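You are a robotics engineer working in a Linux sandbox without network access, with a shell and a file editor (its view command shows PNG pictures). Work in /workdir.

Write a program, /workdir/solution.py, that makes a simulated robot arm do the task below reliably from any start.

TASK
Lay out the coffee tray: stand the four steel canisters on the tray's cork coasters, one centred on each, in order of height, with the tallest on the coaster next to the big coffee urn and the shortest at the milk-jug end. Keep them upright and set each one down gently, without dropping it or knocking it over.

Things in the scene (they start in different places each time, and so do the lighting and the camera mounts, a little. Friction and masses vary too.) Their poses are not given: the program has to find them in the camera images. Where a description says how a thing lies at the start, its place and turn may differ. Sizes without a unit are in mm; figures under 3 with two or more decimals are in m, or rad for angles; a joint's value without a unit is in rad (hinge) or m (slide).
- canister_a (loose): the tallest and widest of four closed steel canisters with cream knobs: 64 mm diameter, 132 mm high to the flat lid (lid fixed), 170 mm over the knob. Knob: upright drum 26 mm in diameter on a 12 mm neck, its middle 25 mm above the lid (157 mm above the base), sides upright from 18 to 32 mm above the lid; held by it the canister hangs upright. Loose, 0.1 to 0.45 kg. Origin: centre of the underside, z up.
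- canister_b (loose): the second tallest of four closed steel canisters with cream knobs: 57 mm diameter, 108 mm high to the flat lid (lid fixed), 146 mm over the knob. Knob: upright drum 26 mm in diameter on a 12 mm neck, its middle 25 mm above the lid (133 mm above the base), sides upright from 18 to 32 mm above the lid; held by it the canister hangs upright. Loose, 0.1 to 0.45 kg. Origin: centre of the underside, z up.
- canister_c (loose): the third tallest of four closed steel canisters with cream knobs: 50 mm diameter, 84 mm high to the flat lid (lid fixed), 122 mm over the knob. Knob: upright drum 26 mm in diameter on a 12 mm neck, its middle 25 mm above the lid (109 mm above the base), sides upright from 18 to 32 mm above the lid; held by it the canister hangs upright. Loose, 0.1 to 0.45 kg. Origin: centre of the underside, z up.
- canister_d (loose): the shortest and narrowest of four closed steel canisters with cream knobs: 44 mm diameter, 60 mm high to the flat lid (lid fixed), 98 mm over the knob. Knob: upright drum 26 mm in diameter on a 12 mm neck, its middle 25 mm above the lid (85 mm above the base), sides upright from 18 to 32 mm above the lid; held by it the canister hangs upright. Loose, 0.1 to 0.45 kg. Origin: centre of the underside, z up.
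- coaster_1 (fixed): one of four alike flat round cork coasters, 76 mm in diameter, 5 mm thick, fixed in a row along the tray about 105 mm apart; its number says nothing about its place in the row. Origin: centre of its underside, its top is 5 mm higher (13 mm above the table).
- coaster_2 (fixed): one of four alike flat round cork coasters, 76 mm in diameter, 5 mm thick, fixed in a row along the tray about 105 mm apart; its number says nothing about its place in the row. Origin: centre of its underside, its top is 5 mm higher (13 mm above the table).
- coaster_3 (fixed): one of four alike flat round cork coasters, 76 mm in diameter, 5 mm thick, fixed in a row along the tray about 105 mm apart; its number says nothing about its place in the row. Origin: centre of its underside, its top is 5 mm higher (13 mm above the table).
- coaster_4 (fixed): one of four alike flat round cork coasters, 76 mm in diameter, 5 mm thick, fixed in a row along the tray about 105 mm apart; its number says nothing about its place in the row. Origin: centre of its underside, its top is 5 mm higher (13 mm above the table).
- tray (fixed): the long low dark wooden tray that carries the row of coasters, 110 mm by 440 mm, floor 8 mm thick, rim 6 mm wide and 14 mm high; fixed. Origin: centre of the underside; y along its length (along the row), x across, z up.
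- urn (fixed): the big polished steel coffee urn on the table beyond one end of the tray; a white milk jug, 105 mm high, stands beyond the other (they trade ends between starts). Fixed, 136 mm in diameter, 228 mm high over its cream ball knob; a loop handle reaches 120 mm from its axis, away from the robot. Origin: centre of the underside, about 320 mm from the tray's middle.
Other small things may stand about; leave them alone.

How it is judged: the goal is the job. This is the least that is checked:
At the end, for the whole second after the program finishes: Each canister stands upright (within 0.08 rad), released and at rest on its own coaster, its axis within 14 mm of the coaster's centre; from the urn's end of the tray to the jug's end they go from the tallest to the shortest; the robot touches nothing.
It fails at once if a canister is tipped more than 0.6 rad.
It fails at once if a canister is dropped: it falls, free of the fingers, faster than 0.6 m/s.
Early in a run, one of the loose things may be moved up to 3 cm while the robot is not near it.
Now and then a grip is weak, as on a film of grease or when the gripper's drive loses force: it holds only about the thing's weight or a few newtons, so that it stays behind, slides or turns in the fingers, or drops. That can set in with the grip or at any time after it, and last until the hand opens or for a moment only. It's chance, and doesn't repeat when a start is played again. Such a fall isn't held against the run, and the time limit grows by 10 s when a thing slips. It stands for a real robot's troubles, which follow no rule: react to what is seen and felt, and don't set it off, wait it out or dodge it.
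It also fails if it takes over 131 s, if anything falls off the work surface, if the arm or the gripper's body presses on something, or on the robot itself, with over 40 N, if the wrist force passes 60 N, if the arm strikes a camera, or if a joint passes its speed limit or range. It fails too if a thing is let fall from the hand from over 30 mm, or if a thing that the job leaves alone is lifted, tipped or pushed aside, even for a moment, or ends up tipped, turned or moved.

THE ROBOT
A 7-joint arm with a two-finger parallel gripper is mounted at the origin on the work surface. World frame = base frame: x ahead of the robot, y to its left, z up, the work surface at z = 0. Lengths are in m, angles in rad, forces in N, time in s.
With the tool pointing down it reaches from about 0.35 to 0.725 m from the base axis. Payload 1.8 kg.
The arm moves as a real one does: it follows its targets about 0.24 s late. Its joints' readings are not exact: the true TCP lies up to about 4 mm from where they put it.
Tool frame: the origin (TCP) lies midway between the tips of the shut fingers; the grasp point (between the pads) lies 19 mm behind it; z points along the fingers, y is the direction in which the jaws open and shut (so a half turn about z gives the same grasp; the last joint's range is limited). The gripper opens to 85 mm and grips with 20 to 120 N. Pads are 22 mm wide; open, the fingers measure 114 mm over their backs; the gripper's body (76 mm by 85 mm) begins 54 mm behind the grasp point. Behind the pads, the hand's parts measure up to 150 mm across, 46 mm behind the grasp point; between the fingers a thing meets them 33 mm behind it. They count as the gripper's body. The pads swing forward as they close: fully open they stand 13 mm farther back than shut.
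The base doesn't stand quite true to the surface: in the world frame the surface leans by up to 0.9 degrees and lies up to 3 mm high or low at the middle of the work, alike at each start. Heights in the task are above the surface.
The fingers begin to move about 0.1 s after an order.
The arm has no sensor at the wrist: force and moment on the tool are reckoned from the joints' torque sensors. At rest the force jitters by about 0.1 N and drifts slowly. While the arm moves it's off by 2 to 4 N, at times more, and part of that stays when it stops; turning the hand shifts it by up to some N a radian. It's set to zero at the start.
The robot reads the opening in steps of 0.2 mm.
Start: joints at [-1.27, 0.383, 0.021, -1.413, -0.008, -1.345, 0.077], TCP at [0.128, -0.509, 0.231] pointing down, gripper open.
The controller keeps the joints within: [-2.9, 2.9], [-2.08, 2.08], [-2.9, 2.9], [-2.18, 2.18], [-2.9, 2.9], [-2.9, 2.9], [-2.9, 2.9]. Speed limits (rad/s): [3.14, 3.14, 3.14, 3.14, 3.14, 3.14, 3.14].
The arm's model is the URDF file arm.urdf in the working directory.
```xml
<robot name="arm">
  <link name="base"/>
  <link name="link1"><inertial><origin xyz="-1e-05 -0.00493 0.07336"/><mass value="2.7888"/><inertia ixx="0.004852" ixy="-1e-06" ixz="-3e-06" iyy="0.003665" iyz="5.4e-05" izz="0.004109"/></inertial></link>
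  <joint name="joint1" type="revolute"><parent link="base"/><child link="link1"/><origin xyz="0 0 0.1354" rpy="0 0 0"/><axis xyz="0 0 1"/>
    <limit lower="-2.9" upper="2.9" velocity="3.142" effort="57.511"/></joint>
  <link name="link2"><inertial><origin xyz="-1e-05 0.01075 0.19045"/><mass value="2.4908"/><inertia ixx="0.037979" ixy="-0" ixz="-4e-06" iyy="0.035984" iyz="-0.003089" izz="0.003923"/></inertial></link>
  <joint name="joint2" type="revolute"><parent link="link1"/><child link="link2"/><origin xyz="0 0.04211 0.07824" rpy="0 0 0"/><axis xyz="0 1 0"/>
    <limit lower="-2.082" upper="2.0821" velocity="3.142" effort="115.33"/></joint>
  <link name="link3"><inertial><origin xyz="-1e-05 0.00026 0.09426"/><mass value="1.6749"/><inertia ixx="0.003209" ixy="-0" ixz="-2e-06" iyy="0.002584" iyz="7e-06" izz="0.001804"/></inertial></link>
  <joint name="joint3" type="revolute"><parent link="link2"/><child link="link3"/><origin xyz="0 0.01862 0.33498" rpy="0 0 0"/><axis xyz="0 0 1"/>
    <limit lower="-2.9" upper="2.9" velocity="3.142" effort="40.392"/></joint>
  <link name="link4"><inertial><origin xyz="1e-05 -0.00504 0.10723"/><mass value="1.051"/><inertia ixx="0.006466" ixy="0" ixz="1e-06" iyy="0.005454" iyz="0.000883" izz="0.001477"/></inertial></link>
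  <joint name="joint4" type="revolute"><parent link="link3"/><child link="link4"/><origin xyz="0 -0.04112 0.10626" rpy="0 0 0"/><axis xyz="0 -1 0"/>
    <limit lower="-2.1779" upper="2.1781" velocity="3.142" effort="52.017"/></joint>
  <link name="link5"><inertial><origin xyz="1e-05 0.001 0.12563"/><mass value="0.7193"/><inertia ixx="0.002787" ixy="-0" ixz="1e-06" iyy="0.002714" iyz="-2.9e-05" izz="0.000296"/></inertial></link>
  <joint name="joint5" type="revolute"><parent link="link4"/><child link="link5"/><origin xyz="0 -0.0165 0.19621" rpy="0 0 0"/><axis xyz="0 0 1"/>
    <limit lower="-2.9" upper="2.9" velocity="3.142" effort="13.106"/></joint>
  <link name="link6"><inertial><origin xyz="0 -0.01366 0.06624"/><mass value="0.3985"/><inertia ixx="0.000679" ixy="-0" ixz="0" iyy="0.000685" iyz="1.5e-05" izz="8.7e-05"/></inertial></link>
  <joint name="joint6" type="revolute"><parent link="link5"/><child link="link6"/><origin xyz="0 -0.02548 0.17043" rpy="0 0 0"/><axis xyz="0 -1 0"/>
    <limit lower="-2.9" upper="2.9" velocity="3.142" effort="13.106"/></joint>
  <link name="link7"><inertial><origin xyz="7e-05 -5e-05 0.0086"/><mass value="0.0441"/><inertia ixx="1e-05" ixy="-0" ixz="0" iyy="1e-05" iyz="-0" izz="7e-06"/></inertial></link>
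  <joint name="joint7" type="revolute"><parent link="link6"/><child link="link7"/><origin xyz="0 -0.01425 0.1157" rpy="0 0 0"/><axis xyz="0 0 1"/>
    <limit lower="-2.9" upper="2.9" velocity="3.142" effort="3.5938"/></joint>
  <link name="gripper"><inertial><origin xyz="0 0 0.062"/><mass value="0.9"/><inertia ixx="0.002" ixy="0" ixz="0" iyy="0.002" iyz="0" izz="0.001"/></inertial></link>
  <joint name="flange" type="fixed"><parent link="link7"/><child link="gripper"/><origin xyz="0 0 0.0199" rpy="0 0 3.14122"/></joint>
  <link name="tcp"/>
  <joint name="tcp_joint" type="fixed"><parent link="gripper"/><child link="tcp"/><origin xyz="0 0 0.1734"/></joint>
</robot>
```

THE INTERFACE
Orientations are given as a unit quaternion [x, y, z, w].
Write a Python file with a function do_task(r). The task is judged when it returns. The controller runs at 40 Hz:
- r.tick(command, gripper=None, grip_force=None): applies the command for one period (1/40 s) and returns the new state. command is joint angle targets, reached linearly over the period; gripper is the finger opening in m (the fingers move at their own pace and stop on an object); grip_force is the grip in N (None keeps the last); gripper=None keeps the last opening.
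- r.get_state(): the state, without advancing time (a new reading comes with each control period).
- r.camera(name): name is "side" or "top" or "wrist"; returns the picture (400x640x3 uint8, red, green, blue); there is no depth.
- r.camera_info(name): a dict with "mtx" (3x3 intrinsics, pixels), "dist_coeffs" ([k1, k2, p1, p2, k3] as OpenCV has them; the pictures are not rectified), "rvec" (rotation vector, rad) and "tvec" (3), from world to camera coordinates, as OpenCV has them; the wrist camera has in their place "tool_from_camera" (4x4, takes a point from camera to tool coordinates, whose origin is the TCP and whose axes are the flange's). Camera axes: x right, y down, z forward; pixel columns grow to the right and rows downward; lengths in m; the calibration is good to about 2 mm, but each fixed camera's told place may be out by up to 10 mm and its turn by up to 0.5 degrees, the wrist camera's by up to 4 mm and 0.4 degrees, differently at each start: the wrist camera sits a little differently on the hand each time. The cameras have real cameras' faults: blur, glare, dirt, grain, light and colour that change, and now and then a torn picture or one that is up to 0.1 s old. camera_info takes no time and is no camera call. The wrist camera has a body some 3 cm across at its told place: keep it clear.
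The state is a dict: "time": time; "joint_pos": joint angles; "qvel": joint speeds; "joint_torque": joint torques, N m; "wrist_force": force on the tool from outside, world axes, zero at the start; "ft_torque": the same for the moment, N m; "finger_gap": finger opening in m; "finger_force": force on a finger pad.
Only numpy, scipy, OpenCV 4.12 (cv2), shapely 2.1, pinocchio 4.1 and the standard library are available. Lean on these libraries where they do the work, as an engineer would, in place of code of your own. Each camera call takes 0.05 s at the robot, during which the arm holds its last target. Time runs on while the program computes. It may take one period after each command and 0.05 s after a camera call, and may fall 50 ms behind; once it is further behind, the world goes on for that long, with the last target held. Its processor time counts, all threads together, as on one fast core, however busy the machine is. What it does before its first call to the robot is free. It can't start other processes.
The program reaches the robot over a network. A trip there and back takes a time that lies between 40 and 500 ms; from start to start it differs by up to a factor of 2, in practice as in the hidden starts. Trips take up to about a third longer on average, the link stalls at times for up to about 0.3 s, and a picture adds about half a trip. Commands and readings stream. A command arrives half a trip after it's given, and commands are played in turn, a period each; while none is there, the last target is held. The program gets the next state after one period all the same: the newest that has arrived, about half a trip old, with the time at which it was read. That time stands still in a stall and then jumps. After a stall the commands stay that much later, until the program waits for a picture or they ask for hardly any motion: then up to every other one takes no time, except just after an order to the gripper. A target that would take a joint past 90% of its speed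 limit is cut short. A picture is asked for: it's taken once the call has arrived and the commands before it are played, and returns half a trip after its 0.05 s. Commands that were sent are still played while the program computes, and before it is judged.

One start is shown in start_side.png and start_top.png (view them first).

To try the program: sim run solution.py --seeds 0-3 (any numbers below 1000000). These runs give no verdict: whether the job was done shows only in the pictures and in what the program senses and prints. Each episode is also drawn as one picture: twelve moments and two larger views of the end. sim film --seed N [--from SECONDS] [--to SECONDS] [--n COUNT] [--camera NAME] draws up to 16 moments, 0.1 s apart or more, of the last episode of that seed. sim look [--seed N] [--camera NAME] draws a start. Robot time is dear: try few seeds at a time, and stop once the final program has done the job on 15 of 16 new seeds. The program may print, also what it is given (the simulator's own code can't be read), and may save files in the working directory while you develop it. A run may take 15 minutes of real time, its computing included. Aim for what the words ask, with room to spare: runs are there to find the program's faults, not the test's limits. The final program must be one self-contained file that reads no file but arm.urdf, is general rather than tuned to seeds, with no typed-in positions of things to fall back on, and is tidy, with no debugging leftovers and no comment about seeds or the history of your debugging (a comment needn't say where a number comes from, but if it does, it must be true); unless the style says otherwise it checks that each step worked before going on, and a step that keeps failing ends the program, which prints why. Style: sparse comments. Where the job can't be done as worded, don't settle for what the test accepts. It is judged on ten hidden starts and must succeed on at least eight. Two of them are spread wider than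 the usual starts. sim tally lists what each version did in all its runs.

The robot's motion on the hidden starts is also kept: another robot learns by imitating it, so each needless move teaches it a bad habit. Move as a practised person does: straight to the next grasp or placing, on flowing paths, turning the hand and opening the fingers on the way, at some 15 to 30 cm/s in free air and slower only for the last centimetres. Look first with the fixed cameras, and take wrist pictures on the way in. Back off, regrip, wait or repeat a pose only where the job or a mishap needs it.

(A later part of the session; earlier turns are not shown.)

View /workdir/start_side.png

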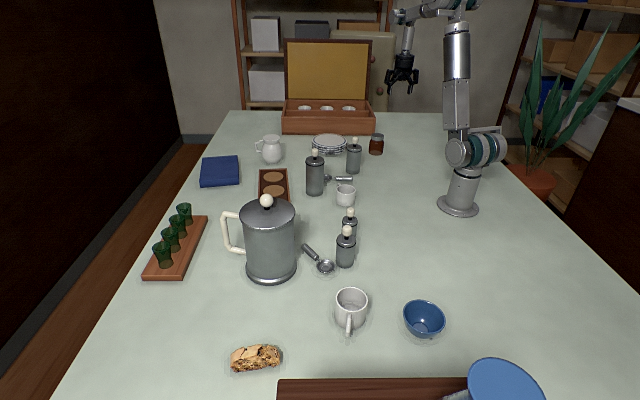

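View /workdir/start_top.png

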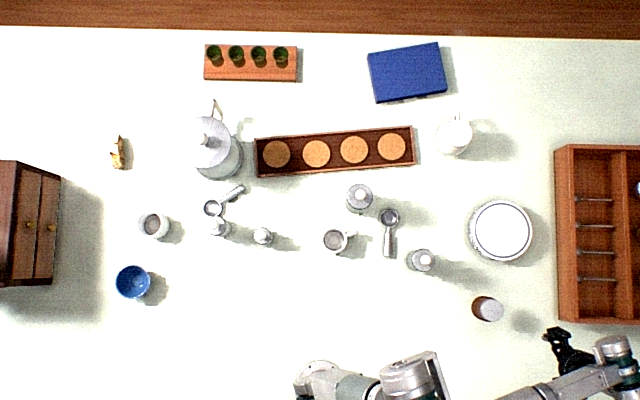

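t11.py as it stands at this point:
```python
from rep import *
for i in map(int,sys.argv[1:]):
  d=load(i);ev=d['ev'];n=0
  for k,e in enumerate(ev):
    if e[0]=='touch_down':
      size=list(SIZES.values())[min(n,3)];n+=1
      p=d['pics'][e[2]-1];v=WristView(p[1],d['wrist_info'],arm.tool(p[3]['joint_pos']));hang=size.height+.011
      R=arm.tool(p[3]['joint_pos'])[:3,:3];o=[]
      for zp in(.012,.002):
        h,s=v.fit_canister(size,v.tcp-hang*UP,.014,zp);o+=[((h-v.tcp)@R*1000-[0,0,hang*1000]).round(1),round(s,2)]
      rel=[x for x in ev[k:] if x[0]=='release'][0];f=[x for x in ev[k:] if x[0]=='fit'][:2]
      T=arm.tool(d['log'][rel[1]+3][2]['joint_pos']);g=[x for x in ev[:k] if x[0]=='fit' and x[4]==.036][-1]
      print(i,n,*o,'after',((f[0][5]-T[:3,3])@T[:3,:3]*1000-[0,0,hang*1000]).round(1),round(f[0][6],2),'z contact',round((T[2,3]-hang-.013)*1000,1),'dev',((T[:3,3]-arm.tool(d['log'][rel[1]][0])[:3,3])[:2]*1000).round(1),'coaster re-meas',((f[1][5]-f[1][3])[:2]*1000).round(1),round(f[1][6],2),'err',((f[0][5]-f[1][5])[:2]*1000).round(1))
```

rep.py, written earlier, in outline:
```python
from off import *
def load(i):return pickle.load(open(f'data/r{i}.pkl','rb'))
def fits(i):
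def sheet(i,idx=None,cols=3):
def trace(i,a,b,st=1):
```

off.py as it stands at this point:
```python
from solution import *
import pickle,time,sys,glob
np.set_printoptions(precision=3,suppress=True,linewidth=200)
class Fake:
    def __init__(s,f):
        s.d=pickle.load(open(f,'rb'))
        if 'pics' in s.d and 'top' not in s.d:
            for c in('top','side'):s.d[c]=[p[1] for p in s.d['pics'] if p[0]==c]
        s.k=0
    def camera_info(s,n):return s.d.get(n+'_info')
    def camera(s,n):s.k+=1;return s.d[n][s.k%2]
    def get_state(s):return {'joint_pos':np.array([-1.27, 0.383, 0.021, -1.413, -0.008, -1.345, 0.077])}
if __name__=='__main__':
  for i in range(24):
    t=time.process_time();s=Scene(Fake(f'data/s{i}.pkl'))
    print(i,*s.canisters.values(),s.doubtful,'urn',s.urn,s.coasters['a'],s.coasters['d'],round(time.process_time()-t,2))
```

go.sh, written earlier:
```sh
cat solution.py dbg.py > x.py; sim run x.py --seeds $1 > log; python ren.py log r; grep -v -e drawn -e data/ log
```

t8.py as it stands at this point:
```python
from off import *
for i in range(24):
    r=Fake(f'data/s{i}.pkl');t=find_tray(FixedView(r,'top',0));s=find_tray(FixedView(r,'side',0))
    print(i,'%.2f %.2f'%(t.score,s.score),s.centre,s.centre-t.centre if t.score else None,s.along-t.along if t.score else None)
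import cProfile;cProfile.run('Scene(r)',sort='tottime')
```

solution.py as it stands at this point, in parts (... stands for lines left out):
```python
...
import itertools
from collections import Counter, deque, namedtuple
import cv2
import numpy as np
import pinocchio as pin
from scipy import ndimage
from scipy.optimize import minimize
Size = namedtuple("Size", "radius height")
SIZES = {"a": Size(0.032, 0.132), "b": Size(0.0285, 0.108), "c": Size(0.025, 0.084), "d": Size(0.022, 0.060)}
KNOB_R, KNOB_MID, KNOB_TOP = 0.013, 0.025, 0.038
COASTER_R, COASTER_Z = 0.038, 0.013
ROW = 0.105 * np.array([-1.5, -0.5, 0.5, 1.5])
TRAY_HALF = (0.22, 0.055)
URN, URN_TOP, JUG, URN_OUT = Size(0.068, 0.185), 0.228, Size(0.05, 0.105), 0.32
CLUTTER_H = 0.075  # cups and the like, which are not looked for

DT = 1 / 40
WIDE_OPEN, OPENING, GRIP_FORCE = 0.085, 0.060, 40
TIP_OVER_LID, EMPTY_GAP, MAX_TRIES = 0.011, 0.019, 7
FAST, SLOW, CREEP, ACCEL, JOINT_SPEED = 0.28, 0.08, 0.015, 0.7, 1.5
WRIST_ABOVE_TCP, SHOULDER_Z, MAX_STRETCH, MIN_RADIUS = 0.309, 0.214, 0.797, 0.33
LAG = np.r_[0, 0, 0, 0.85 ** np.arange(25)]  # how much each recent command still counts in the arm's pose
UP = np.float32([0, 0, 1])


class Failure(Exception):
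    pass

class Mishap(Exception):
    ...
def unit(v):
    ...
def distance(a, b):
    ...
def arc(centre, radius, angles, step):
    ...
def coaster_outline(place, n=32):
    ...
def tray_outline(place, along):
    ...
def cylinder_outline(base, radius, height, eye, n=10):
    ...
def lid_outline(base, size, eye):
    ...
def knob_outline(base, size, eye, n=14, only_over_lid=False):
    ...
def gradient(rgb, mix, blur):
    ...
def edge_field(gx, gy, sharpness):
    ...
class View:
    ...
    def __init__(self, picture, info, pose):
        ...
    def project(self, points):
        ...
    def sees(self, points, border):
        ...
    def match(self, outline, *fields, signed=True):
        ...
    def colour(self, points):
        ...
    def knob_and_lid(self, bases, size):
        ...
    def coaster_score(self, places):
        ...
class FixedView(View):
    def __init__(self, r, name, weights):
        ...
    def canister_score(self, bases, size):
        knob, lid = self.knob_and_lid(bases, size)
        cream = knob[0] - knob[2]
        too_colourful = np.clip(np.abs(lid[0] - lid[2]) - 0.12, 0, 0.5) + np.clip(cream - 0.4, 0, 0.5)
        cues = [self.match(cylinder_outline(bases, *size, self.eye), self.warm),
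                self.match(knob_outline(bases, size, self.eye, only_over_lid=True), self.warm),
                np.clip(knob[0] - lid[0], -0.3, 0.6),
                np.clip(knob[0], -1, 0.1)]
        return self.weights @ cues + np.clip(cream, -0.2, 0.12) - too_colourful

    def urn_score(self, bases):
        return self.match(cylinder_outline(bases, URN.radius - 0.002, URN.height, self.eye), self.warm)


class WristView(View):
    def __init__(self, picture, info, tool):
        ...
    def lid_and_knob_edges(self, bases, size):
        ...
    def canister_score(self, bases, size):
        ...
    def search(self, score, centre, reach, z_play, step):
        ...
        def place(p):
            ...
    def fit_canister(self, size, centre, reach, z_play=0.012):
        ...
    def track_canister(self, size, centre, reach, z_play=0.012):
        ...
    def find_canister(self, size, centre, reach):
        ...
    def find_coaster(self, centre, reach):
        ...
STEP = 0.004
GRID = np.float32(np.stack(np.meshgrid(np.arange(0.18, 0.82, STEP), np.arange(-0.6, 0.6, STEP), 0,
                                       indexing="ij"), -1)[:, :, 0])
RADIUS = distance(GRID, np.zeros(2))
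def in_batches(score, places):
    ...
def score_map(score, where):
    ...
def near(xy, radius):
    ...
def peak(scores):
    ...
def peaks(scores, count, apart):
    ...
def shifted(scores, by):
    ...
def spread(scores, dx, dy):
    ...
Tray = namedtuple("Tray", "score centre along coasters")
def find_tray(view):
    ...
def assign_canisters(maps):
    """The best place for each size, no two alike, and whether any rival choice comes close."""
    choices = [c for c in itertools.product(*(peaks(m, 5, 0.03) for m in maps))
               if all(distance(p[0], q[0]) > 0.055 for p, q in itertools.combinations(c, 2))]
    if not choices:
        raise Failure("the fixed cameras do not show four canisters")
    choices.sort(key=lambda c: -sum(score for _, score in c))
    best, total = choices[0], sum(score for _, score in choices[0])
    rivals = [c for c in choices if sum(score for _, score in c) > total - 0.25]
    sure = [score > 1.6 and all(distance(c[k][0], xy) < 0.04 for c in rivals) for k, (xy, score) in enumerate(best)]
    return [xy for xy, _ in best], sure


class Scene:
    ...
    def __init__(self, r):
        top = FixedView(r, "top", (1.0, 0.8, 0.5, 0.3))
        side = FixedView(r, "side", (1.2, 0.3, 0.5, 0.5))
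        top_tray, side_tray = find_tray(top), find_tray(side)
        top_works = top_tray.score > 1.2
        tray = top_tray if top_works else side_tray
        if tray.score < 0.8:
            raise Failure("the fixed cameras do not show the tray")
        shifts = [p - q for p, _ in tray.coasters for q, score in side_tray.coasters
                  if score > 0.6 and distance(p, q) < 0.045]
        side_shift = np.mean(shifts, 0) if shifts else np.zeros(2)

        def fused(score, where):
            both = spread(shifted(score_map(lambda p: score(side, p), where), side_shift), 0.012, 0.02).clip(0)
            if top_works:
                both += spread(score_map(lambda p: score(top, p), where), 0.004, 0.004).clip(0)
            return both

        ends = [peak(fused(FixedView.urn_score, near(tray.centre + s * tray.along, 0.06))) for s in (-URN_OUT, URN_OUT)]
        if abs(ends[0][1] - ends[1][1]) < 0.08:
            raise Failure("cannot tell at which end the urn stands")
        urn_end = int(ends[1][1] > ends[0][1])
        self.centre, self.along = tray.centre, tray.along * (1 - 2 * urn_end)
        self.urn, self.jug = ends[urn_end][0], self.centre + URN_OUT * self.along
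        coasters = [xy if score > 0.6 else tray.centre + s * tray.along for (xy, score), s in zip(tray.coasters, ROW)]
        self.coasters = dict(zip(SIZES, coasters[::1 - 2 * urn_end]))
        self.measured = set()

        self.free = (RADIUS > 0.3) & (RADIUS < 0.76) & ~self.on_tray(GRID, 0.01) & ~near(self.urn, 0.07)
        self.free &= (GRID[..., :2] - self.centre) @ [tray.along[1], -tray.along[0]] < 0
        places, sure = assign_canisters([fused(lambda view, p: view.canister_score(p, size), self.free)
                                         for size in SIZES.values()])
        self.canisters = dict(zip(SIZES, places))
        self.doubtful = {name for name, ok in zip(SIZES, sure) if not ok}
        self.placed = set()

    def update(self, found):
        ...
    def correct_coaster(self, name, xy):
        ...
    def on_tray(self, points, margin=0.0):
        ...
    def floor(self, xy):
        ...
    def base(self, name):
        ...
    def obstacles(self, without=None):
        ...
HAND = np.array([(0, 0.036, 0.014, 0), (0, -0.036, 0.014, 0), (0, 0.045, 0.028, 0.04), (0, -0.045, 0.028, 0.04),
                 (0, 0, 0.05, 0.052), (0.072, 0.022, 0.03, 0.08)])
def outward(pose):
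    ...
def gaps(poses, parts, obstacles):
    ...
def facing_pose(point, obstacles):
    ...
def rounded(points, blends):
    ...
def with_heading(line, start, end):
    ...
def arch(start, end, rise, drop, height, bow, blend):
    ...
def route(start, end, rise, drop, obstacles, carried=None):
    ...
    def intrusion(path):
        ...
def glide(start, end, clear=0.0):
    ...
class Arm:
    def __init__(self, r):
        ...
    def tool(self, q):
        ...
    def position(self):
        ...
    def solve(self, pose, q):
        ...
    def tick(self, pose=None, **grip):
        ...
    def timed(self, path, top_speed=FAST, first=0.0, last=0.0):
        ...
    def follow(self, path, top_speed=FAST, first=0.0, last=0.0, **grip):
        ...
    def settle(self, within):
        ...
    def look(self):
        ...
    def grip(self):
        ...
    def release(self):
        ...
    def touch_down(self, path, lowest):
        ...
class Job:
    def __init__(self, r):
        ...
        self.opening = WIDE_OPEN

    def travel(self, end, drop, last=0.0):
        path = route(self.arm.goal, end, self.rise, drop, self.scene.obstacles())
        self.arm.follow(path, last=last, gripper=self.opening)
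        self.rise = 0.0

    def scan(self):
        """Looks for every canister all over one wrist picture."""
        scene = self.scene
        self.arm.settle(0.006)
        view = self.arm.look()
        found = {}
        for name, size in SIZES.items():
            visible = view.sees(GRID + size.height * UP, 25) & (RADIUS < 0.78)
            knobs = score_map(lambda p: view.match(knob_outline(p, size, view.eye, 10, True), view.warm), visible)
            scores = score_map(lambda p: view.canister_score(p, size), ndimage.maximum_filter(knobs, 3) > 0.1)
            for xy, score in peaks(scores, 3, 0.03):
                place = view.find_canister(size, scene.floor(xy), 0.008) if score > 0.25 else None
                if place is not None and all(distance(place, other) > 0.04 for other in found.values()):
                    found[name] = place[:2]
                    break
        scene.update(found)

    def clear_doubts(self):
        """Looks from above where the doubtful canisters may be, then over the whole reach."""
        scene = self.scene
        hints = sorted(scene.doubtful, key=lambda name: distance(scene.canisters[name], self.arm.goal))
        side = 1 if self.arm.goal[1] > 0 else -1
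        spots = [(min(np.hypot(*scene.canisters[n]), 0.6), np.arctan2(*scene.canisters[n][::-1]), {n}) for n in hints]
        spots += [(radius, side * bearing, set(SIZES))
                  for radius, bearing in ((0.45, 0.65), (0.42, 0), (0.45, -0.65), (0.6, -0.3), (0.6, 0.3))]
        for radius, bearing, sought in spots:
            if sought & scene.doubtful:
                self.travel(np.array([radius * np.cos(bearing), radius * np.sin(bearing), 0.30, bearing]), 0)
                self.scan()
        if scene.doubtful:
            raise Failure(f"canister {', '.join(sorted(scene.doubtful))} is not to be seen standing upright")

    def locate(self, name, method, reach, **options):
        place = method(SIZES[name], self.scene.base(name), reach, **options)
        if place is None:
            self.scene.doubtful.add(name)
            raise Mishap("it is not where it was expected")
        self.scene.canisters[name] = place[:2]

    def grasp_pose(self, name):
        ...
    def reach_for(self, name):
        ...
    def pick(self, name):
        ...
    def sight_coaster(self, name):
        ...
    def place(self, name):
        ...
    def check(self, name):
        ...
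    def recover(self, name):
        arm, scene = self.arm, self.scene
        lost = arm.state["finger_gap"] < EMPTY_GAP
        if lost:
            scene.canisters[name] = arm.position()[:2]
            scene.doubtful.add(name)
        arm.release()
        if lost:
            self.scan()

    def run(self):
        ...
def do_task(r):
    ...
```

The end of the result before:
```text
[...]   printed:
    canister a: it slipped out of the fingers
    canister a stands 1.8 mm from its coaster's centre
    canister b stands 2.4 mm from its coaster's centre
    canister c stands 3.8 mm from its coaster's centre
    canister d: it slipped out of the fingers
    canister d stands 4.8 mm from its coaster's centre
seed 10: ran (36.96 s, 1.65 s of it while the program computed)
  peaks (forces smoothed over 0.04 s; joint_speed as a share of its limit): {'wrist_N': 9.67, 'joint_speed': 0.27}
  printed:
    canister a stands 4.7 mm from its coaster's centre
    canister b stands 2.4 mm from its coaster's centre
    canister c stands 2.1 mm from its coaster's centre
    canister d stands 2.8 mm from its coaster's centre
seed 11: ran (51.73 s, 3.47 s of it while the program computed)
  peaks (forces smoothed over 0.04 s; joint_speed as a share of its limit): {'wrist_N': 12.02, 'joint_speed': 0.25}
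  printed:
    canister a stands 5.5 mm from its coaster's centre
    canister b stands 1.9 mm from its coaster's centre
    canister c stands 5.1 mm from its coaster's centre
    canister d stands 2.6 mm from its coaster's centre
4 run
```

```bash
cd /workdir; python t11.py 8 9 10 11; cat >> rep.py <<'E'
def slips(i,n=16):
    d=load(i)
    for e in d['ev']:
        if e[0]=='recover':
            g=[x for x in d['ev'] if x[0]=='place' and x[1]<e[1]]
            s=d['log'][e[1]-1][2]
            if s['finger_gap']<.02 and g:
                k=g[-1][1];print(i,'lost %.2f s after lift began, tcp'%(s['time']-d['log'][k][2]['time']),arm.tool(s['joint_pos'])[:3,3],'from',arm.tool(d['log'][k][2]['joint_pos'])[:3,3],'force',[round(x[2]['finger_force']) for x in d['log'][k:e[1]:3]])
E
python -c "
from rep import *
plot([8,9,10,11]);[slips(i) for i in(8,9)];fits(8)" | grep -v 'reach 0.008' | sed -n '1,3p;/^2[89]/,/^3[6-9].* grip/p'
```

View /workdir/pics/a.png

```text
8 1 [-1.6 -1.1 -0.1] 0.74 [-1.7 -1.  -0.1] 0.74 after [-1.1  0.2 -2.3] 0.91 z contact -0.4 dev [1.6 1.7] coaster re-meas [-0.3 -4.5] 0.32 err [3.2 4.9]
8 2 [-2.  -0.6 -2.4] 0.71 [-2.2 -0.8 -1.4] 0.7 after [-1.8 -0.5 -1.5] 0.89 z contact -1.5 dev [0.5 0.5] coaster re-meas [-2.1  1.9] 0.35 err [ 2.4 -2. ]
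8 3 [ 0.2 -0.9 -0.8] 0.8 [ 0.1 -0.9 -0.9] 0.8 after [-2.1 -1.4 -0.3] 0.92 z contact -1.1 dev [0.7 0. ] coaster re-meas [-4.9  2.6] 0.4 err [ 3.7 -2.3]
8 4 [-1.4 -1.  -2.2] 0.77 [-1.7 -1.2 -1.6] 0.77 after [-2.4 -2.7 -0.9] 1.01 z contact -2.5 dev [0.7 0.1] coaster re-meas [-4.8 -0.2] 0.4 err [4.8 1.6]
9 1 [-2.   2.8 -0.6] 0.66 [-2.2  2.8 -0.2] 0.66 after [-3.3 -0.2  0.6] 0.99 z contact -0.5 dev [ 0.2 -0.1] coaster re-meas [-2.9  0.1] 0.35 err [1.3 1.2]
9 2 [-1.7  2.2 -1.2] 0.7 [-1.7  2.3 -1.3] 0.7 after [-2.7 -0.3 -0.5] 1.0 z contact -1.3 dev [0.4 0. ] coaster re-meas [-2.9  2.7] 0.4 err [ 2.3 -0.7]
9 3 [-1.   1.9 -1.4] 0.79 [-1.1  1.8 -1.3] 0.79 after [-2.4  0.2 -0.2] 0.96 z contact -1.3 dev [0.4 0.4] coaster re-meas [-4.4  1.2] 0.41 err [3.8 0.4]
9 4 [-1.5  1.9 -2. ] 0.75 [-2.1  2.  -0.9] 0.75 after [-1.8  1.7 -1.9] 1.0 z contact -2.4 dev [0.3 0.3] coaster re-meas [-4.6 -0. ] 0.41 err [4.8 0.2]
10 1 [ 0.2 -1.9  6.5] 0.85 [ 1.6 -1.3  2. ] 0.71 after [-3.2 -4.2  6.9] 0.93 z contact 3.4 dev [ 0.8 -2.3] coaster re-meas [-3.9  3. ] 0.28 err [ 2.9 -3.8]
10 2 [-1.  -2.5  1.2] 0.81 [-0.9 -2.4  0.9] 0.81 after [-2.6 -3.8  1.6] 0.89 z contact -1.6 dev [ 0.6 -0.1] coaster re-meas [-2.9  1.1] 0.4 err [ 2.4 -0.1]
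10 3 [-0.7 -2.4  1.9] 0.85 [-0.7 -2.4  1.9] 0.85 after [-3.3 -2.6  3. ] 0.95 z contact -0.7 dev [ 0.9 -0.2] coaster re-meas [-3.4  0.5] 0.41 err [ 1.9 -1. ]
10 4 [-0.9 -2.4  0.5] 0.85 [-0.3 -2.4 -0.5] 0.85 after [-1.2 -3.   0.9] 1.11 z contact -2.6 dev [ 0.4 -0. ] coaster re-meas [-2.4  2. ] 0.46 err [ 2.2 -1.7]
11 1 [-1.   1.7  0.2] 0.73 [-1.1  1.7  0.4] 0.73 after [-1.7  0.5  1.1] 0.84 z contact -1.9 dev [1.6 0.6] coaster re-meas [-1.1 -3.5] 0.31 err [2.4 4.9]
11 2 [-1.4  1.6  0.3] 0.78 [-1.1  1.7 -0.3] 0.78 after [-3.2  1.4  1.3] 0.83 z contact -1.1 dev [0.9 0.3] coaster re-meas [-2.6  0.2] 0.4 err [1.8 0.4]
11 3 [ 1.2  1.5 -1. ] 0.95 [ 0.9  1.4 -0.3] 0.95 after [-1.4  2.2 -0.2] 0.98 z contact -2.6 dev [1.3 0.9] coaster re-meas [-4.3 -4.3] 0.38 err [3.1 4. ]
11 4 [-1.6  1.4  2.1] 0.85 [-1.5  1.4  1.8] 0.85 after [-3.2  2.2  2.1] 1.06 z contact -0.9 dev [0.9 0.4] coaster re-meas [-3.6 -1.7] 0.43 err [2.2 1.4]
8 lost 0.59 s after lift began, tcp [0.374 0.362 0.108] from [0.374 0.364 0.071] force [40, 40, 15, 4, 4, 4, 3, 2, 0]
9 lost 0.60 s after lift began, tcp [ 0.531 -0.024  0.178] from [ 0.53  -0.023  0.143] force [41, 41, 41, 25, 24, 23, 19, 11, 0]
9 lost 0.61 s after lift began, tcp [0.359 0.281 0.107] from [0.359 0.282 0.071] force [40, 40, 10, 3, 2, 2, 2, 1, 0]
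28.83 release 953
29.29 look 964
      fit pic 20 prior [ 0.659 -0.032  0.013] reach 0.025 -> [658.  -32.1  12.3] 0.92 rel [ -0.8   1.9 -93.1]
      fit pic 20 prior [ 0.659 -0.032  0.   ] reach 0.01 -> [654.3 -29.8   0. ] 0.40 rel [  -4.5    4.2 -105.4]
29.29 pick 964
29.29 follow 964
31.41 look 1043
      fit pic 21 prior [0.489 0.196 0.   ] reach 0.055 -> [502.5 226.5  -1.1] 0.61 rel [  10.6   35.  -146. ]
31.41 recover 1043
31.41 release 1043
31.43 follow 1044
32.68 scan 1094
33.40 look 1102
33.40 pick 1102
33.40 follow 1102
35.21 look 1168
      fit pic 23 prior [0.374 0.361 0.   ] reach 0.055 -> [374.1 364.2   1. ] 1.06 rel [   1.8   -1.7 -148.7]
35.21 follow 1168
36.06 look 1196
      fit pic 24 prior [0.374 0.364 0.   ] reach 0.036 -> [372.9 363.8   2.6] 1.08 rel [ -1.1  -0.5 -73.9]
36.06 grip 1196
```

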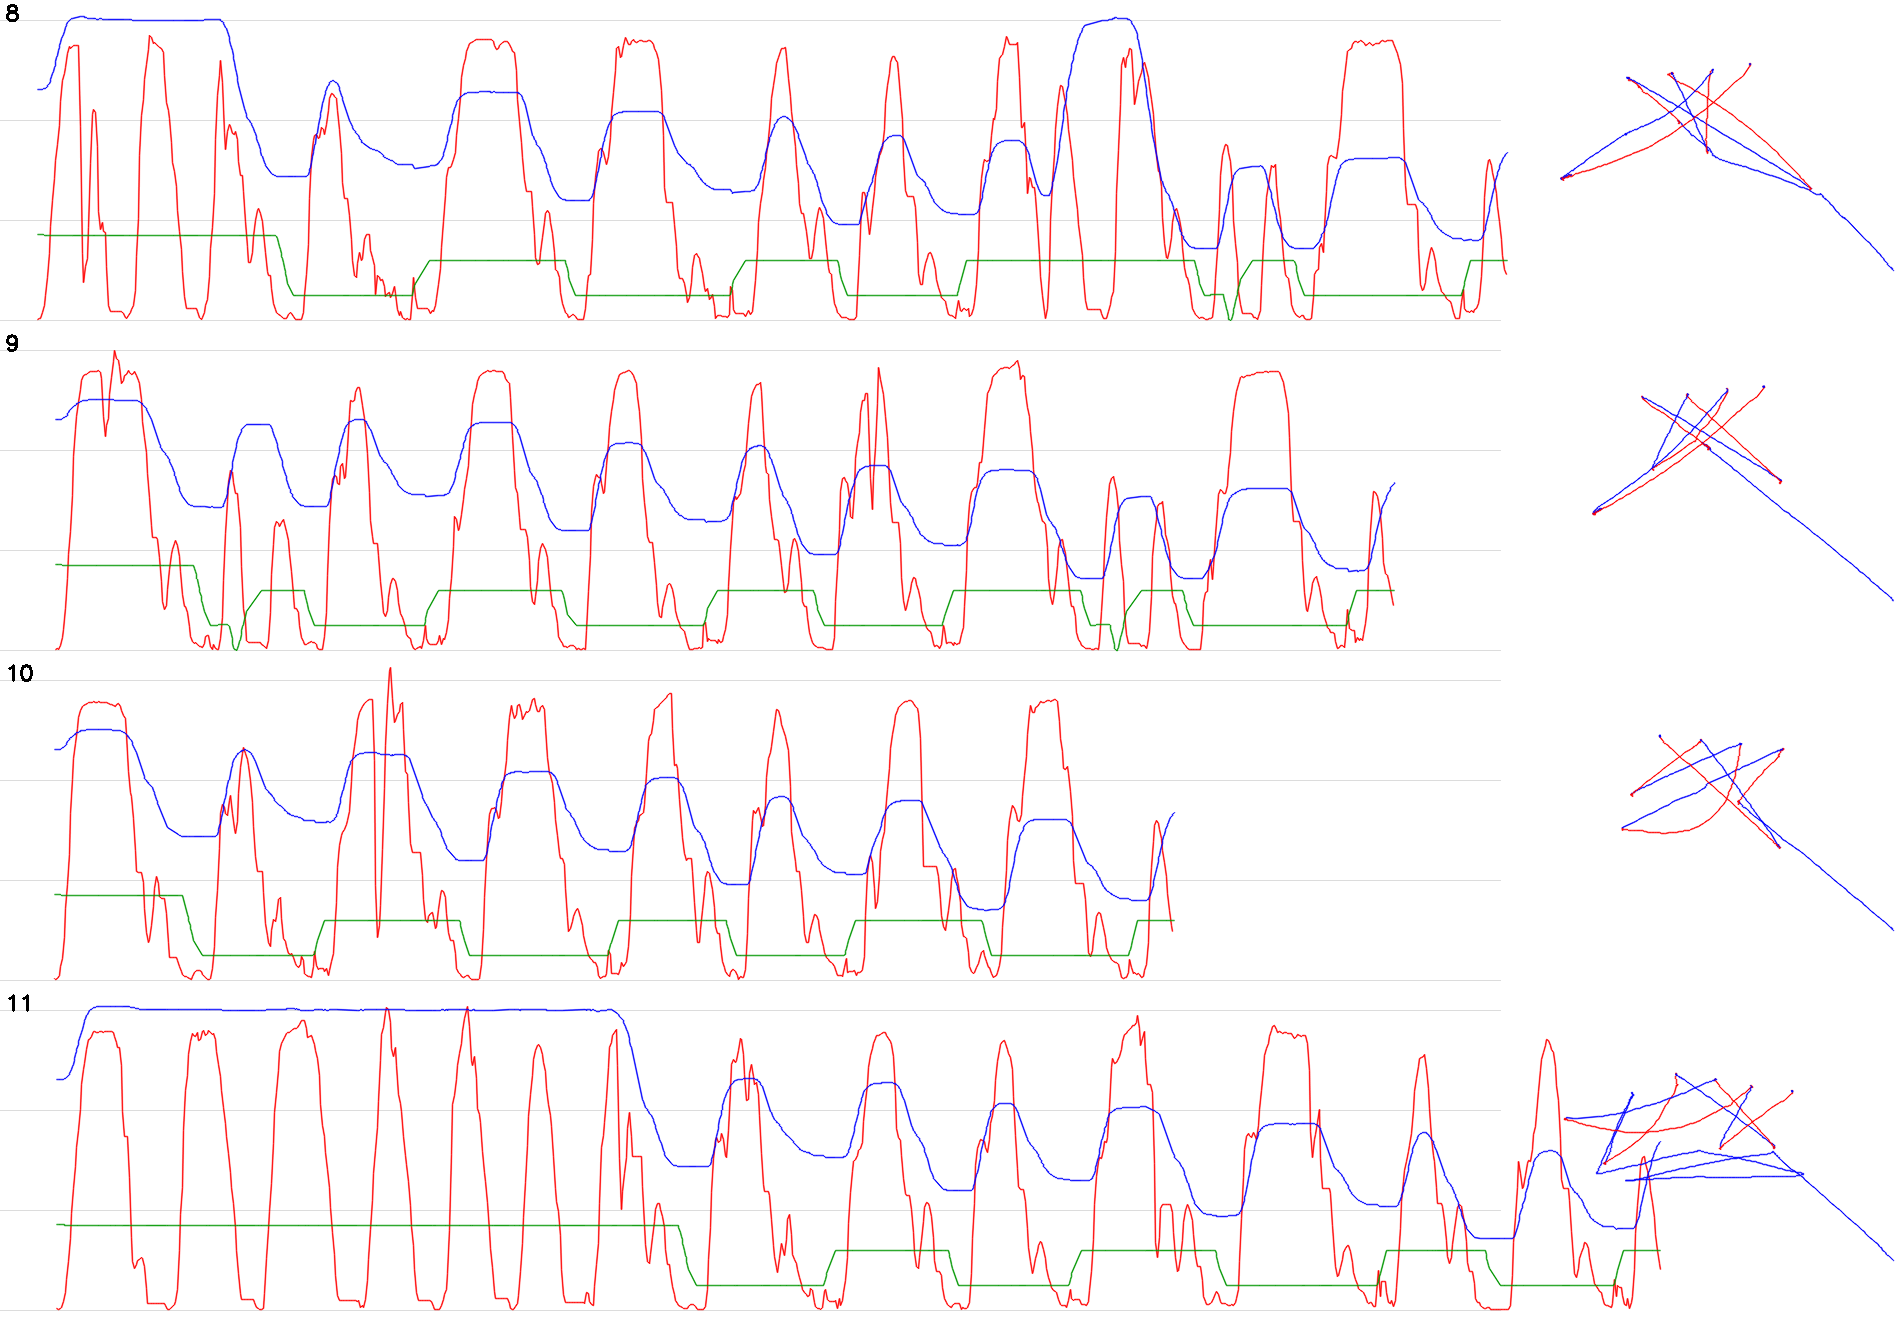

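```bash
cd /workdir; cat > t13.py <<'E'
from rep import *
# same full coaster seen in the moving picture and in the picture after release
for i in (5,7,8,9,10,11):
  d=load(i);ev=d['ev'];F=[e for e in ev if e[0]=='fit']
  mv=[e for e in F if e[4]==.045 and e[8]==0];st=[e for e in F if e[4] in(.01,.012) and e[8]==0]
  for n in range(3):
    out=[]
    for e in(mv[n],st[n]):
      p=d['pics'][e[2]-1];T0,T1=arm.tool(p[2]['joint_pos']),arm.tool(p[3]['joint_pos'])
      w=np.clip((e[7]-T0[:3,3])@(T1-T0)[:3,3]/(np.sum((T1-T0)[:3,3]**2)+1e-12),0,1)
      v=WristView(p[1],d['wrist_info'],arm.tool(p[2]['joint_pos']*(1-w)+w*p[3]['joint_pos']))
      q,s=v.search(v.coaster_score,mv[n+1][5],.02,0,.003);q2,s=v.search(v.coaster_score,mv[n+1][5],.02,.02,.003)
      out+=[((q-mv[n+1][5])[:2]*1000).round(1),round(q2[2]*1000,1),round(w,2),((T1-T0)[:3,3]*1000).round(0)]
    print(i,n,*out,'| next static',((st[n+1][5]-mv[n+1][5])[:2]*1000).round(1))
d=load(8)
for e in d['ev']:
  if e[0]=='fit' and e[2]<9 and np.linalg.norm(e[5][:2]-(.489,.196))<.008:
    p=d['pics'][e[2]-1];v=WristView(p[1],d['wrist_info'],arm.tool(p[3]['joint_pos']));P=np.float32([e[5]]);z=SIZES['d']
    print(e[2],e[5],e[6],v.lid_and_knob_edges(P,z),[c[:,0] for c in v.knob_and_lid(P,z)]);cv2.imwrite('pics/a.png',p[1][:,:,::-1])
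E
python t13.py
```

View /workdir/pics/a.png

```text
5 0 [-0.3  2.1] -4.6 0.69 [  1.   4. -20.] [-2.6  3.7] -2.6 1.0 [-3. -1. -0.] | next static [-2.2  0.6]
5 1 [ 2.1 -0.1] -0.5 0.77 [ 17.   2. -25.] [0.1 0. ] 0.0 0.2 [-1. -1. -0.] | next static [-1.6 -2.7]
5 2 [0.6 5. ] -3.1 0.65 [  8.   4. -14.] [-1.2  1.5] -0.8 0.91 [-2. -1.  0.] | next static [-2.4 -1.6]
7 0 [ 2.1 -1.8] -1.2 0.69 [  8.  10. -18.] [-0.5 -0.1] 2.3 0.88 [-2. -1.  0.] | next static [-1.2 -0.6]
7 1 [ 0.1 -2.1] -3.1 0.77 [  4.  -5. -36.] [-1.2 -3.8] 1.5 0.9 [-2. -0.  0.] | next static [-2.1 -3.2]
7 2 [2.3 6.1] -3.8 0.7 [ 11.  -8. -22.] [-0.4  1. ] 1.8 0.97 [-1. -0.  0.] | next static [-0.6  0.9]
8 0 [-0.9  5.2] -1.6 0.69 [ 10.   6. -18.] [-1.3 -0.4] 2.5 0.85 [-0. -5.  2.] | next static [-2.1  1.9]
8 1 [-0.2  0.1] -1.2 0.81 [ 13.  18. -24.] [-2.3  1.1] 1.5 1.0 [-2. -1.  1.] | next static [-4.9  2.6]
8 2 [-0.2 -1.3] -7.7 0.97 [ 27.  -3. -28.] [-5.2 -1.1] 0.1 1.0 [-2. -1.  0.] | next static [-4.8 -0.2]
9 0 [1.7 4. ] -1.7 0.71 [  7.   9. -15.] [-2.2  3.6] -1.1 1.0 [-2. -0. -0.] | next static [-2.9  2.7]
9 1 [0.4 0.8] 0.0 0.68 [  8.   9. -16.] [-2.8  3. ] -0.3 0.94 [-2. -1. -0.] | next static [-4.4  1.2]
9 2 [1.3 3.1] -5.9 0.95 [ 22. -13. -28.] [-3.2  2.4] 0.5 0.76 [-1. -2.  0.] | next static [-4.6 -0. ]
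10 0 [-1.2 -2.8] -4.1 0.76 [ 11.  -7. -19.] [-4.4  1.7] 0.1 0.99 [-2. -0.  0.] | next static [-2.9  1.1]
10 1 [-0.  -1.8] -5.4 0.83 [ 10.  -2. -17.] [-3.1  0.8] -0.2 0.68 [-1. -1.  0.] | next static [-3.4  0.5]
10 2 [-0.7 -0. ] -3.7 0.64 [  7.  -8. -15.] [-4.2  1.3] -0.9 1.0 [-2. -1.  0.] | next static [-2.4  2. ]
11 0 [1.3 5.6] -5.3 0.79 [ 18.  -6. -24.] [0.1 0.8] -0.9 0.4 [-1. -2.  0.] | next static [-2.6  0.2]
11 1 [ 1.4 -3.9] -4.2 0.68 [ 12.  11. -20.] [-1.6 -4.3] -1.3 0.82 [-2. -2.  0.] | next static [-4.3 -4.3]
11 2 [2.6 4. ] -6.5 0.85 [ 14. -17. -28.] [-2.8 -2.6] 0.1 0.82 [-4. -4.  1.] | next static [-3.6 -1.7]
6 [ 0.489  0.196 -0.012] 0.9728882908821106 (array([0.441], dtype=float32), array([0.489], dtype=float32)) [array([-0.122, -0.178, -0.158], dtype=float32), array([-0.687, -0.687, -0.63 ], dtype=float32)]
```

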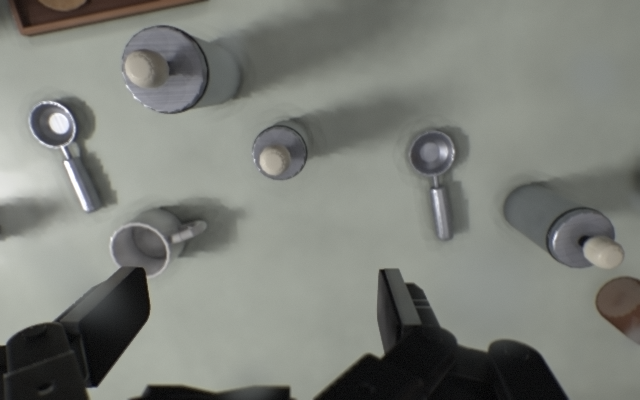

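```bash
cd /workdir; python - <<'E'
exec(open('ed.py').read())
rep("LAG = np.r_[0, 0, 0, 0.85","LAG = np.r_[0, 0, 0, 0, 0.85")
between("    def scan(self","    def locate",'''    def scan(self, sought):
        """Looks for the sought canisters all over one wrist picture, and for the rest where they should be."""
        scene = self.scene
        self.arm.settle(0.006)
        view = self.arm.look()
        found = {}
        for name, size in SIZES.items():
            where = view.sees(GRID + size.height * UP, 25) & (RADIUS < 0.78)
            if name not in sought & scene.doubtful:
                where &= near(scene.canisters[name], 0.07)
            knobs = score_map(lambda p: view.match(knob_outline(p, size, view.eye, 10, True), view.warm), where)
            scores = score_map(lambda p: view.canister_score(p, size), ndimage.maximum_filter(knobs, 3) > 0.1)
            for xy, score in peaks(scores, 3, 0.03):
                floor = scene.floor(xy)
                place = view.find_canister(size, floor, 0.008) if score > 0.25 else None
                if (place is not None and abs(place[2] - floor[2]) < 0.011
                        and all(distance(place, other) > 0.04 for other in found.values())):
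                    found[name] = place[:2]
                    break
        scene.update(found)

    def survey(self, spot, sought):
        self.travel(np.r_[spot, SURVEY_Z, np.arctan2(spot[1], spot[0])], 0)
        self.scan(sought)

    def clear_doubts(self):
        """Looks from above where the doubtful canisters may be, then over the whole reach."""
        arm, scene = self.arm, self.scene
        for name in sorted(scene.doubtful, key=lambda n: distance(scene.canisters[n], arm.goal)):
            if name in scene.doubtful:
                xy = scene.canisters[name]
                self.survey(unit(xy) * np.clip(np.hypot(*xy), 0.48, 0.6), {name})
        spots = [radius * np.array([np.cos(b), np.sin(b)]) for radius in (0.45, 0.6) for b in (-0.7, 0, 0.7)]
        while scene.doubtful and spots:
            spots.sort(key=lambda spot: -distance(spot, arm.goal))
            self.survey(spots.pop(), set(SIZES))
        if scene.doubtful:
            raise Failure(f"canister {', '.join(sorted(scene.doubtful))} is not to be seen standing upright")

''')
rep("            self.scan()\n","            self.scan({name})\n")
rep("FAST, SLOW,","SURVEY_Z = 0.36\nFAST, SLOW,")
save()
E
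cat > t14.py <<'E'
import solution as S
from off import *
TR={}
for i in range(24):TR[i]=dict(Scene(Fake(f'data/s{i}.pkl')).canisters)
TR[11]['c']=np.array([.484,.345]);pickle.dump(TR,open('data/truth.pk','wb'))
E
cat > t15.py <<'E'
import solution as S
from off import *
from multiprocessing import Pool
TR=pickle.load(open('data/truth.pk','rb'))
def feats(i):
    r=Fake(f'data/s{i}.pkl');sc=Scene(r);out={'free':sc.free}
    V={c:FixedView(r,c,0) for c in('top','side')};tt,st=find_tray(V['top']),find_tray(V['side'])
    sh=[p-q for p,_ in tt.coasters for q,s in st.coasters if s>.6 and distance(p,q)<.045];out['shift']=np.mean(sh,0) if sh else np.zeros(2);out['ok']=tt.score>1.2
    P=GRID[sc.free]
    for c,v in V.items():
        e2=edge_field(*gradient(v.rgb,(.6,.3,.1),1.7),.4);e3=edge_field(*gradient(v.rgb,(.6,.3,.1),1.2),.0);F=[]
        for z in SIZES.values():
            def f(b):
                k,l=v.knob_and_lid(b,z);cr=k[0]-k[2];co=cylinder_outline(b,*z,v.eye);ko=knob_outline(b,z,v.eye,only_over_lid=True)
                body=v.match(co,v.warm);kn=v.match(ko,v.warm)
                return np.stack([body,kn,np.clip(k[0]-l[0],-.3,.6),np.clip(k[0],-1,.1),np.clip(cr,-.2,.12),-np.clip(abs(l[0]-l[2])-.12,0,.5)-np.clip(cr-.4,0,.5),
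                   v.match(co,e2),v.match(ko,e2),v.match(co,e3),v.match(lid_outline(b,z,v.eye),v.warm,signed=False),v.match(knob_outline(b,z,v.eye),v.warm,signed=False),np.clip(cr-l[0]+l[2],-.1,.2),np.minimum(body,kn),np.clip(-l[1],-.2,.4)],-1)
            F.append(np.float16(in_batches(f,P)))
        out[c]=np.array(F)
    return out
if __name__=='__main__':
    pickle.dump(Pool(4).map(feats,range(24)),open('data/feats.pk','wb'))
E
export OMP_NUM_THREADS=1; python t14.py; python t15.py
cat > t16.py <<'E'
from off import *
from scipy.special import logsumexp
TR=pickle.load(open('data/truth.pk','rb'));D=pickle.load(open('data/feats.pk','rb'))
names='body knob contrast bright cream colourful body2 knob2 body3 lidU knobU creamrel min dark'.split()
Wt={}
for c in('top','side'):
    sets=[]
    for i,d in enumerate(D):
        if c=='top' and not d['ok']:continue
        P=GRID[d['free']][:,:2]+(d['shift'] if c=='side' else 0)
        for k,n in enumerate(SIZES):
            dd=(P-TR[i][n]);pos=(abs(dd[:,0])<(.007 if c=='top' else .014))&(abs(dd[:,1])<(.007 if c=='top' else .022));neg=np.hypot(*dd.T)>.04
            X=np.float32(d[c][k]);w0=np.array([1,.6,.5,.4,1,1]+[0]*8);s=X@w0
            neg&=s>np.percentile(s,90)
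            if pos.any():sets.append((X[pos],X[neg]))
    for label,use in(('old',range(6)),('all',range(14)),('pick',[1,2,3,4,5,6,11,12] if c=='top' else [1,2,3,4,5,6,9,11])):
        use=list(use)
        def f(w):
            L=.02*w@w;G=.04*w
            for A,B in sets:
                A=A[:,use];B=B[:,use];a,b=A@w,B@w;la,lb=logsumexp(a),logsumexp(b);lt=np.logaddexp(la,lb);L+=lt-la
                ea=np.exp(a-la)@A;G=G+np.exp(lb-lt)*(np.exp(b-lb)@B-ea)
            return L,G
        r=minimize(f,np.ones(len(use)),jac=True,method='L-BFGS-B');w=r.x
        print(c,label,round(r.fun,1),'top1',np.mean([(A[:,use]@w).max()>(B[:,use]@w).max() for A,B in sets]).round(2),{names[u]:float(round(x,1)) for u,x in zip(use,w)})
    w=np.array([1,.8,.5,.3,1,1] if c=='top' else [1.2,.3,.5,.5,1,1]);print('  current top1',np.mean([(A[:,:6]@w).max()>(B[:,:6]@w).max() for A,B in sets]))
E
python t16.py
```

```text
top old 117.0 top1 0.67 {'body': 11.6, 'knob': 6.6, 'contrast': 2.6, 'bright': 4.6, 'cream': 4.7, 'colourful': -0.9}
top all 100.1 top1 0.75 {'body': 19.0, 'knob': 5.2, 'contrast': 3.9, 'bright': 3.7, 'cream': 4.4, 'colourful': -1.2, 'body2': -2.8, 'knob2': -5.5, 'body3': -9.0, 'lidU': 2.4, 'knobU': 6.2, 'creamrel': 2.0, 'min': 4.8, 'dark': -0.9}
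top pick 119.7 top1 0.66 {'knob': 5.4, 'contrast': 3.0, 'bright': 3.4, 'cream': 1.9, 'colourful': -0.6, 'body2': -3.9, 'creamrel': 1.7, 'min': 16.4}
  current top1 0.6195652173913043
side old 39.5 top1 0.93 {'body': 21.8, 'knob': 1.0, 'contrast': 4.2, 'bright': 8.4, 'cream': 3.0, 'colourful': 2.8}
side all 24.3 top1 0.97 {'body': 9.1, 'knob': 1.2, 'contrast': 0.8, 'bright': 6.7, 'cream': 0.7, 'colourful': 2.5, 'body2': 0.5, 'knob2': -7.8, 'body3': 2.3, 'lidU': 6.8, 'knobU': 5.8, 'creamrel': 2.9, 'min': 12.0, 'dark': -2.5}
side pick 45.9 top1 0.93 {'knob': -1.0, 'contrast': 1.2, 'bright': 11.3, 'cream': 3.0, 'colourful': 3.8, 'body2': 18.2, 'lidU': 9.2, 'creamrel': 4.3}
  current top1 0.90625
```

```bash
cd /workdir; cat > t17.py <<'E'
exec(open('t16.py').read().split("Wt={}")[0])
use=[0,1,2,3,4,5,9,10,12]
def ev(wt,ws,verbose=0):
    o=[]
    for i,d in enumerate(D):
        maps=[]
        for k in range(4):
            def m(c,w):
                M=np.zeros(d['free'].shape,np.float32);M[d['free']]=np.float32(d[c][k])[:,use]@np.float32(w);return M
            b=spread(shifted(m('side',ws),d['shift']),.012,.02).clip(0)
            if d['ok']:b+=spread(m('top',wt),.004,.004).clip(0)
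            maps.append(b)
        ch=[c for c in itertools.product(*(peaks(m,5,.03) for m in maps)) if all(distance(p[0],q[0])>.055 for p,q in itertools.combinations(c,2))]
        ch.sort(key=lambda c:-sum(s for _,s in c));b=ch[0];tot=lambda c:sum(s for _,s in c)
        good=all(distance(b[k][0],TR[i][n])<.035 for k,n in enumerate(SIZES))
        mg=tot(b)-next(tot(c) for c in ch if any(distance(c[k][0],b[k][0])>.04 for k in range(4)))
        o.append((round(mg*(1 if good else -1),2),i,round(min(s for _,s in b),2)))
    print(sorted(o)[:8],'median',np.median([x[0] for x in o]),'min scores',sorted(x[2] for x in o)[:4])
ev([1,.8,.5,.3,1,1,0,0,0],[1.2,.3,.5,.5,1,1,0,0,0])
ev([.9,.4,.3,.4,.5,.2,0,0,0],[2.1,.1,.4,.8,.4,.3,0,0,0])
ev([.6,.2,.3,.4,.5,.2,.2,.4,.5],[1.2,-.3,.2,.7,.4,.3,.6,.5,.9])
ev([.6,.2,.3,.4,.5,.2,.2,.4,.5],[1.2,0,.3,.7,.5,.3,.6,.4,.7])
ev([.6,0,.3,.4,.5,.3,.3,.5,.7],[1.2,0,.3,.7,.5,.3,.7,.5,.7])
ev([.6,0,.3,.4,.5,.3,.3,.5,.7],[1.4,0,.3,.7,.5,.3,.7,.5,0])
E
python t17.py
```

```text
[(-0.11, 11, 1.47), (0.16, 8, 1.16), (0.2, 0, 1.88), (0.27, 1, 1.79), (0.56, 10, 2.65), (0.58, 9, 1.81), (0.71, 12, 2.11), (0.74, 15, 2.19)] median 0.825 min scores [1.16, 1.47, 1.79, 1.81]
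[(0.1, 11, 1.63), (0.12, 1, 1.64), (0.15, 0, 1.8), (0.15, 8, 1.43), (0.27, 9, 1.91), (0.5, 22, 1.91), (0.57, 14, 1.82), (0.59, 5, 1.88)] median 0.86 min scores [1.43, 1.59, 1.63, 1.64]
[(0.04, 11, 1.71), (0.24, 8, 1.53), (0.26, 0, 2.13), (0.43, 1, 2.02), (0.6, 9, 2.19), (0.79, 22, 2.3), (0.91, 10, 3.13), (0.93, 14, 2.28)] median 1.045 min scores [1.53, 1.71, 1.97, 2.02]
[(-0.02, 11, 1.82), (0.23, 8, 1.64), (0.3, 0, 2.27), (0.34, 1, 2.09), (0.51, 9, 2.28), (0.75, 22, 2.42), (0.89, 10, 3.23), (0.91, 3, 2.86)] median 0.995 min scores [1.64, 1.82, 2.08, 2.09]
[(-0.03, 11, 1.96), (0.23, 0, 2.34), (0.29, 8, 1.73), (0.34, 1, 2.16), (0.51, 9, 2.43), (0.77, 22, 2.53), (0.83, 15, 2.82), (0.96, 3, 3.04)] median 1.025 min scores [1.73, 1.96, 2.16, 2.17]
[(-0.08, 11, 1.75), (-0.0, 8, 1.48), (0.22, 0, 2.18), (0.44, 1, 2.06), (0.5, 9, 2.15), (0.77, 15, 2.53), (0.8, 5, 2.36), (0.81, 22, 2.3)] median 0.975 min scores [1.48, 1.75, 2.0, 2.06]
```

```bash
cd /workdir; python - <<'E'
exec(open('ed.py').read())
between("        cues = [self.match(cylinder_outline","    def urn_score",'''        body_edge = self.match(cylinder_outline(bases, *size, self.eye), self.warm)
        knob_edge = self.match(knob_outline(bases, size, self.eye, only_over_lid=True), self.warm)
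        return self.weights @ [body_edge, knob_edge, np.minimum(body_edge, knob_edge),
                               self.match(lid_outline(bases, size, self.eye), self.warm, signed=False),
                               self.match(knob_outline(bases, size, self.eye), self.warm, signed=False),
                               np.clip(knob[0] - lid[0], -0.3, 0.6), np.clip(knob[0], -1, 0.1),
                               np.clip(cream, -0.2, 0.12), -too_colourful]

''')
rep("(1.0, 0.8, 0.5, 0.3)","(0.6, 0.2, 0.5, 0.2, 0.4, 0.3, 0.4, 0.5, 0.2)");rep("(1.2, 0.3, 0.5, 0.5)","(1.2, -0.3, 0.9, 0.6, 0.5, 0.2, 0.7, 0.4, 0.3)")
rep("score > 1.6 and all","score > 1.8 and all")
save()
E
OMP_NUM_THREADS=1 python off.py | awk '{print $0}' | grep -E "\{" | cut -c1-200;  sh go.sh 100-105
```

```text
8 [0.5   0.036] [ 0.332 -0.312] [ 0.432 -0.032] [0.368 0.348] {'d'} urn [0.624 0.34 ] [0.625 0.164] [ 0.66  -0.144] 0.98
11 [0.352 0.26 ] [ 0.416 -0.192] [0.48  0.348] [ 0.416 -0.052] {'c'} urn [0.636 0.22 ] [0.604 0.06 ] [ 0.56  -0.244] 1.64
seed 100: ran (38.28 s, 1.86 s of it while the program computed)
  peaks (forces smoothed over 0.04 s; joint_speed as a share of its limit): {'wrist_N': 13.84, 'joint_speed': 0.24}
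  printed:
    canister a stands 4.1 mm from its coaster's centre
    canister b stands 5.4 mm from its coaster's centre
    canister c stands 1.2 mm from its coaster's centre
    canister d stands 1.1 mm from its coaster's centre
seed 101: ran (39.35 s, 2.2 s of it while the program computed)
  peaks (forces smoothed over 0.04 s; joint_speed as a share of its limit): {'wrist_N': 15.38, 'joint_speed': 0.26}
  printed:
    canister a stands 3.4 mm from its coaster's centre
    canister b stands 0.6 mm from its coaster's centre
    canister c stands 1.3 mm from its coaster's centre
    canister d stands 1.7 mm from its coaster's centre
seed 102: ran (36.59 s, 2.41 s of it while the program computed)
  peaks (forces smoothed over 0.04 s; joint_speed as a share of its limit): {'wrist_N': 11.24, 'joint_speed': 0.3}
  printed:
    canister a stands 3.1 mm from its coaster's centre
    canister b stands 0.2 mm from its coaster's centre
    canister c stands 5.1 mm from its coaster's centre
    canister d stands 2.1 mm from its coaster's centre
seed 103: ran (36.28 s, 1.98 s of it while the program computed)
  peaks (forces smoothed over 0.04 s; joint_speed as a share of its limit): {'wrist_N': 14.64, 'joint_speed': 0.24}
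  printed:
    canister a stands 2.5 mm from its coaster's centre
    canister b stands 4.9 mm from its coaster's centre
    canister c stands 0.5 mm from its coaster's centre
    canister d stands 2.9 mm from its coaster's centre
seed 104: ran (36.58 s, 2.01 s of it while the program computed)
  peaks (forces smoothed over 0.04 s; joint_speed as a share of its limit): {'wrist_N': 12.2, 'joint_speed': 0.27}
  printed:
    canister a stands 4.3 mm from its coaster's centre
    canister b stands 4.0 mm from its coaster's centre
    canister c stands 1.2 mm from its coaster's centre
    canister d stands 3.4 mm from its coaster's centre
seed 105: ran (38.38 s, 1.88 s of it while the program computed)
  peaks (forces smoothed over 0.04 s; joint_speed as a share of its limit): {'wrist_N': 10.89, 'joint_speed': 0.26}
  printed:
    canister a stands 2.4 mm from its coaster's centre
    canister b stands 6.0 mm from its coaster's centre
    canister c stands 2.8 mm from its coaster's centre
    canister d stands 3.1 mm from its coaster's centre
6 run
```

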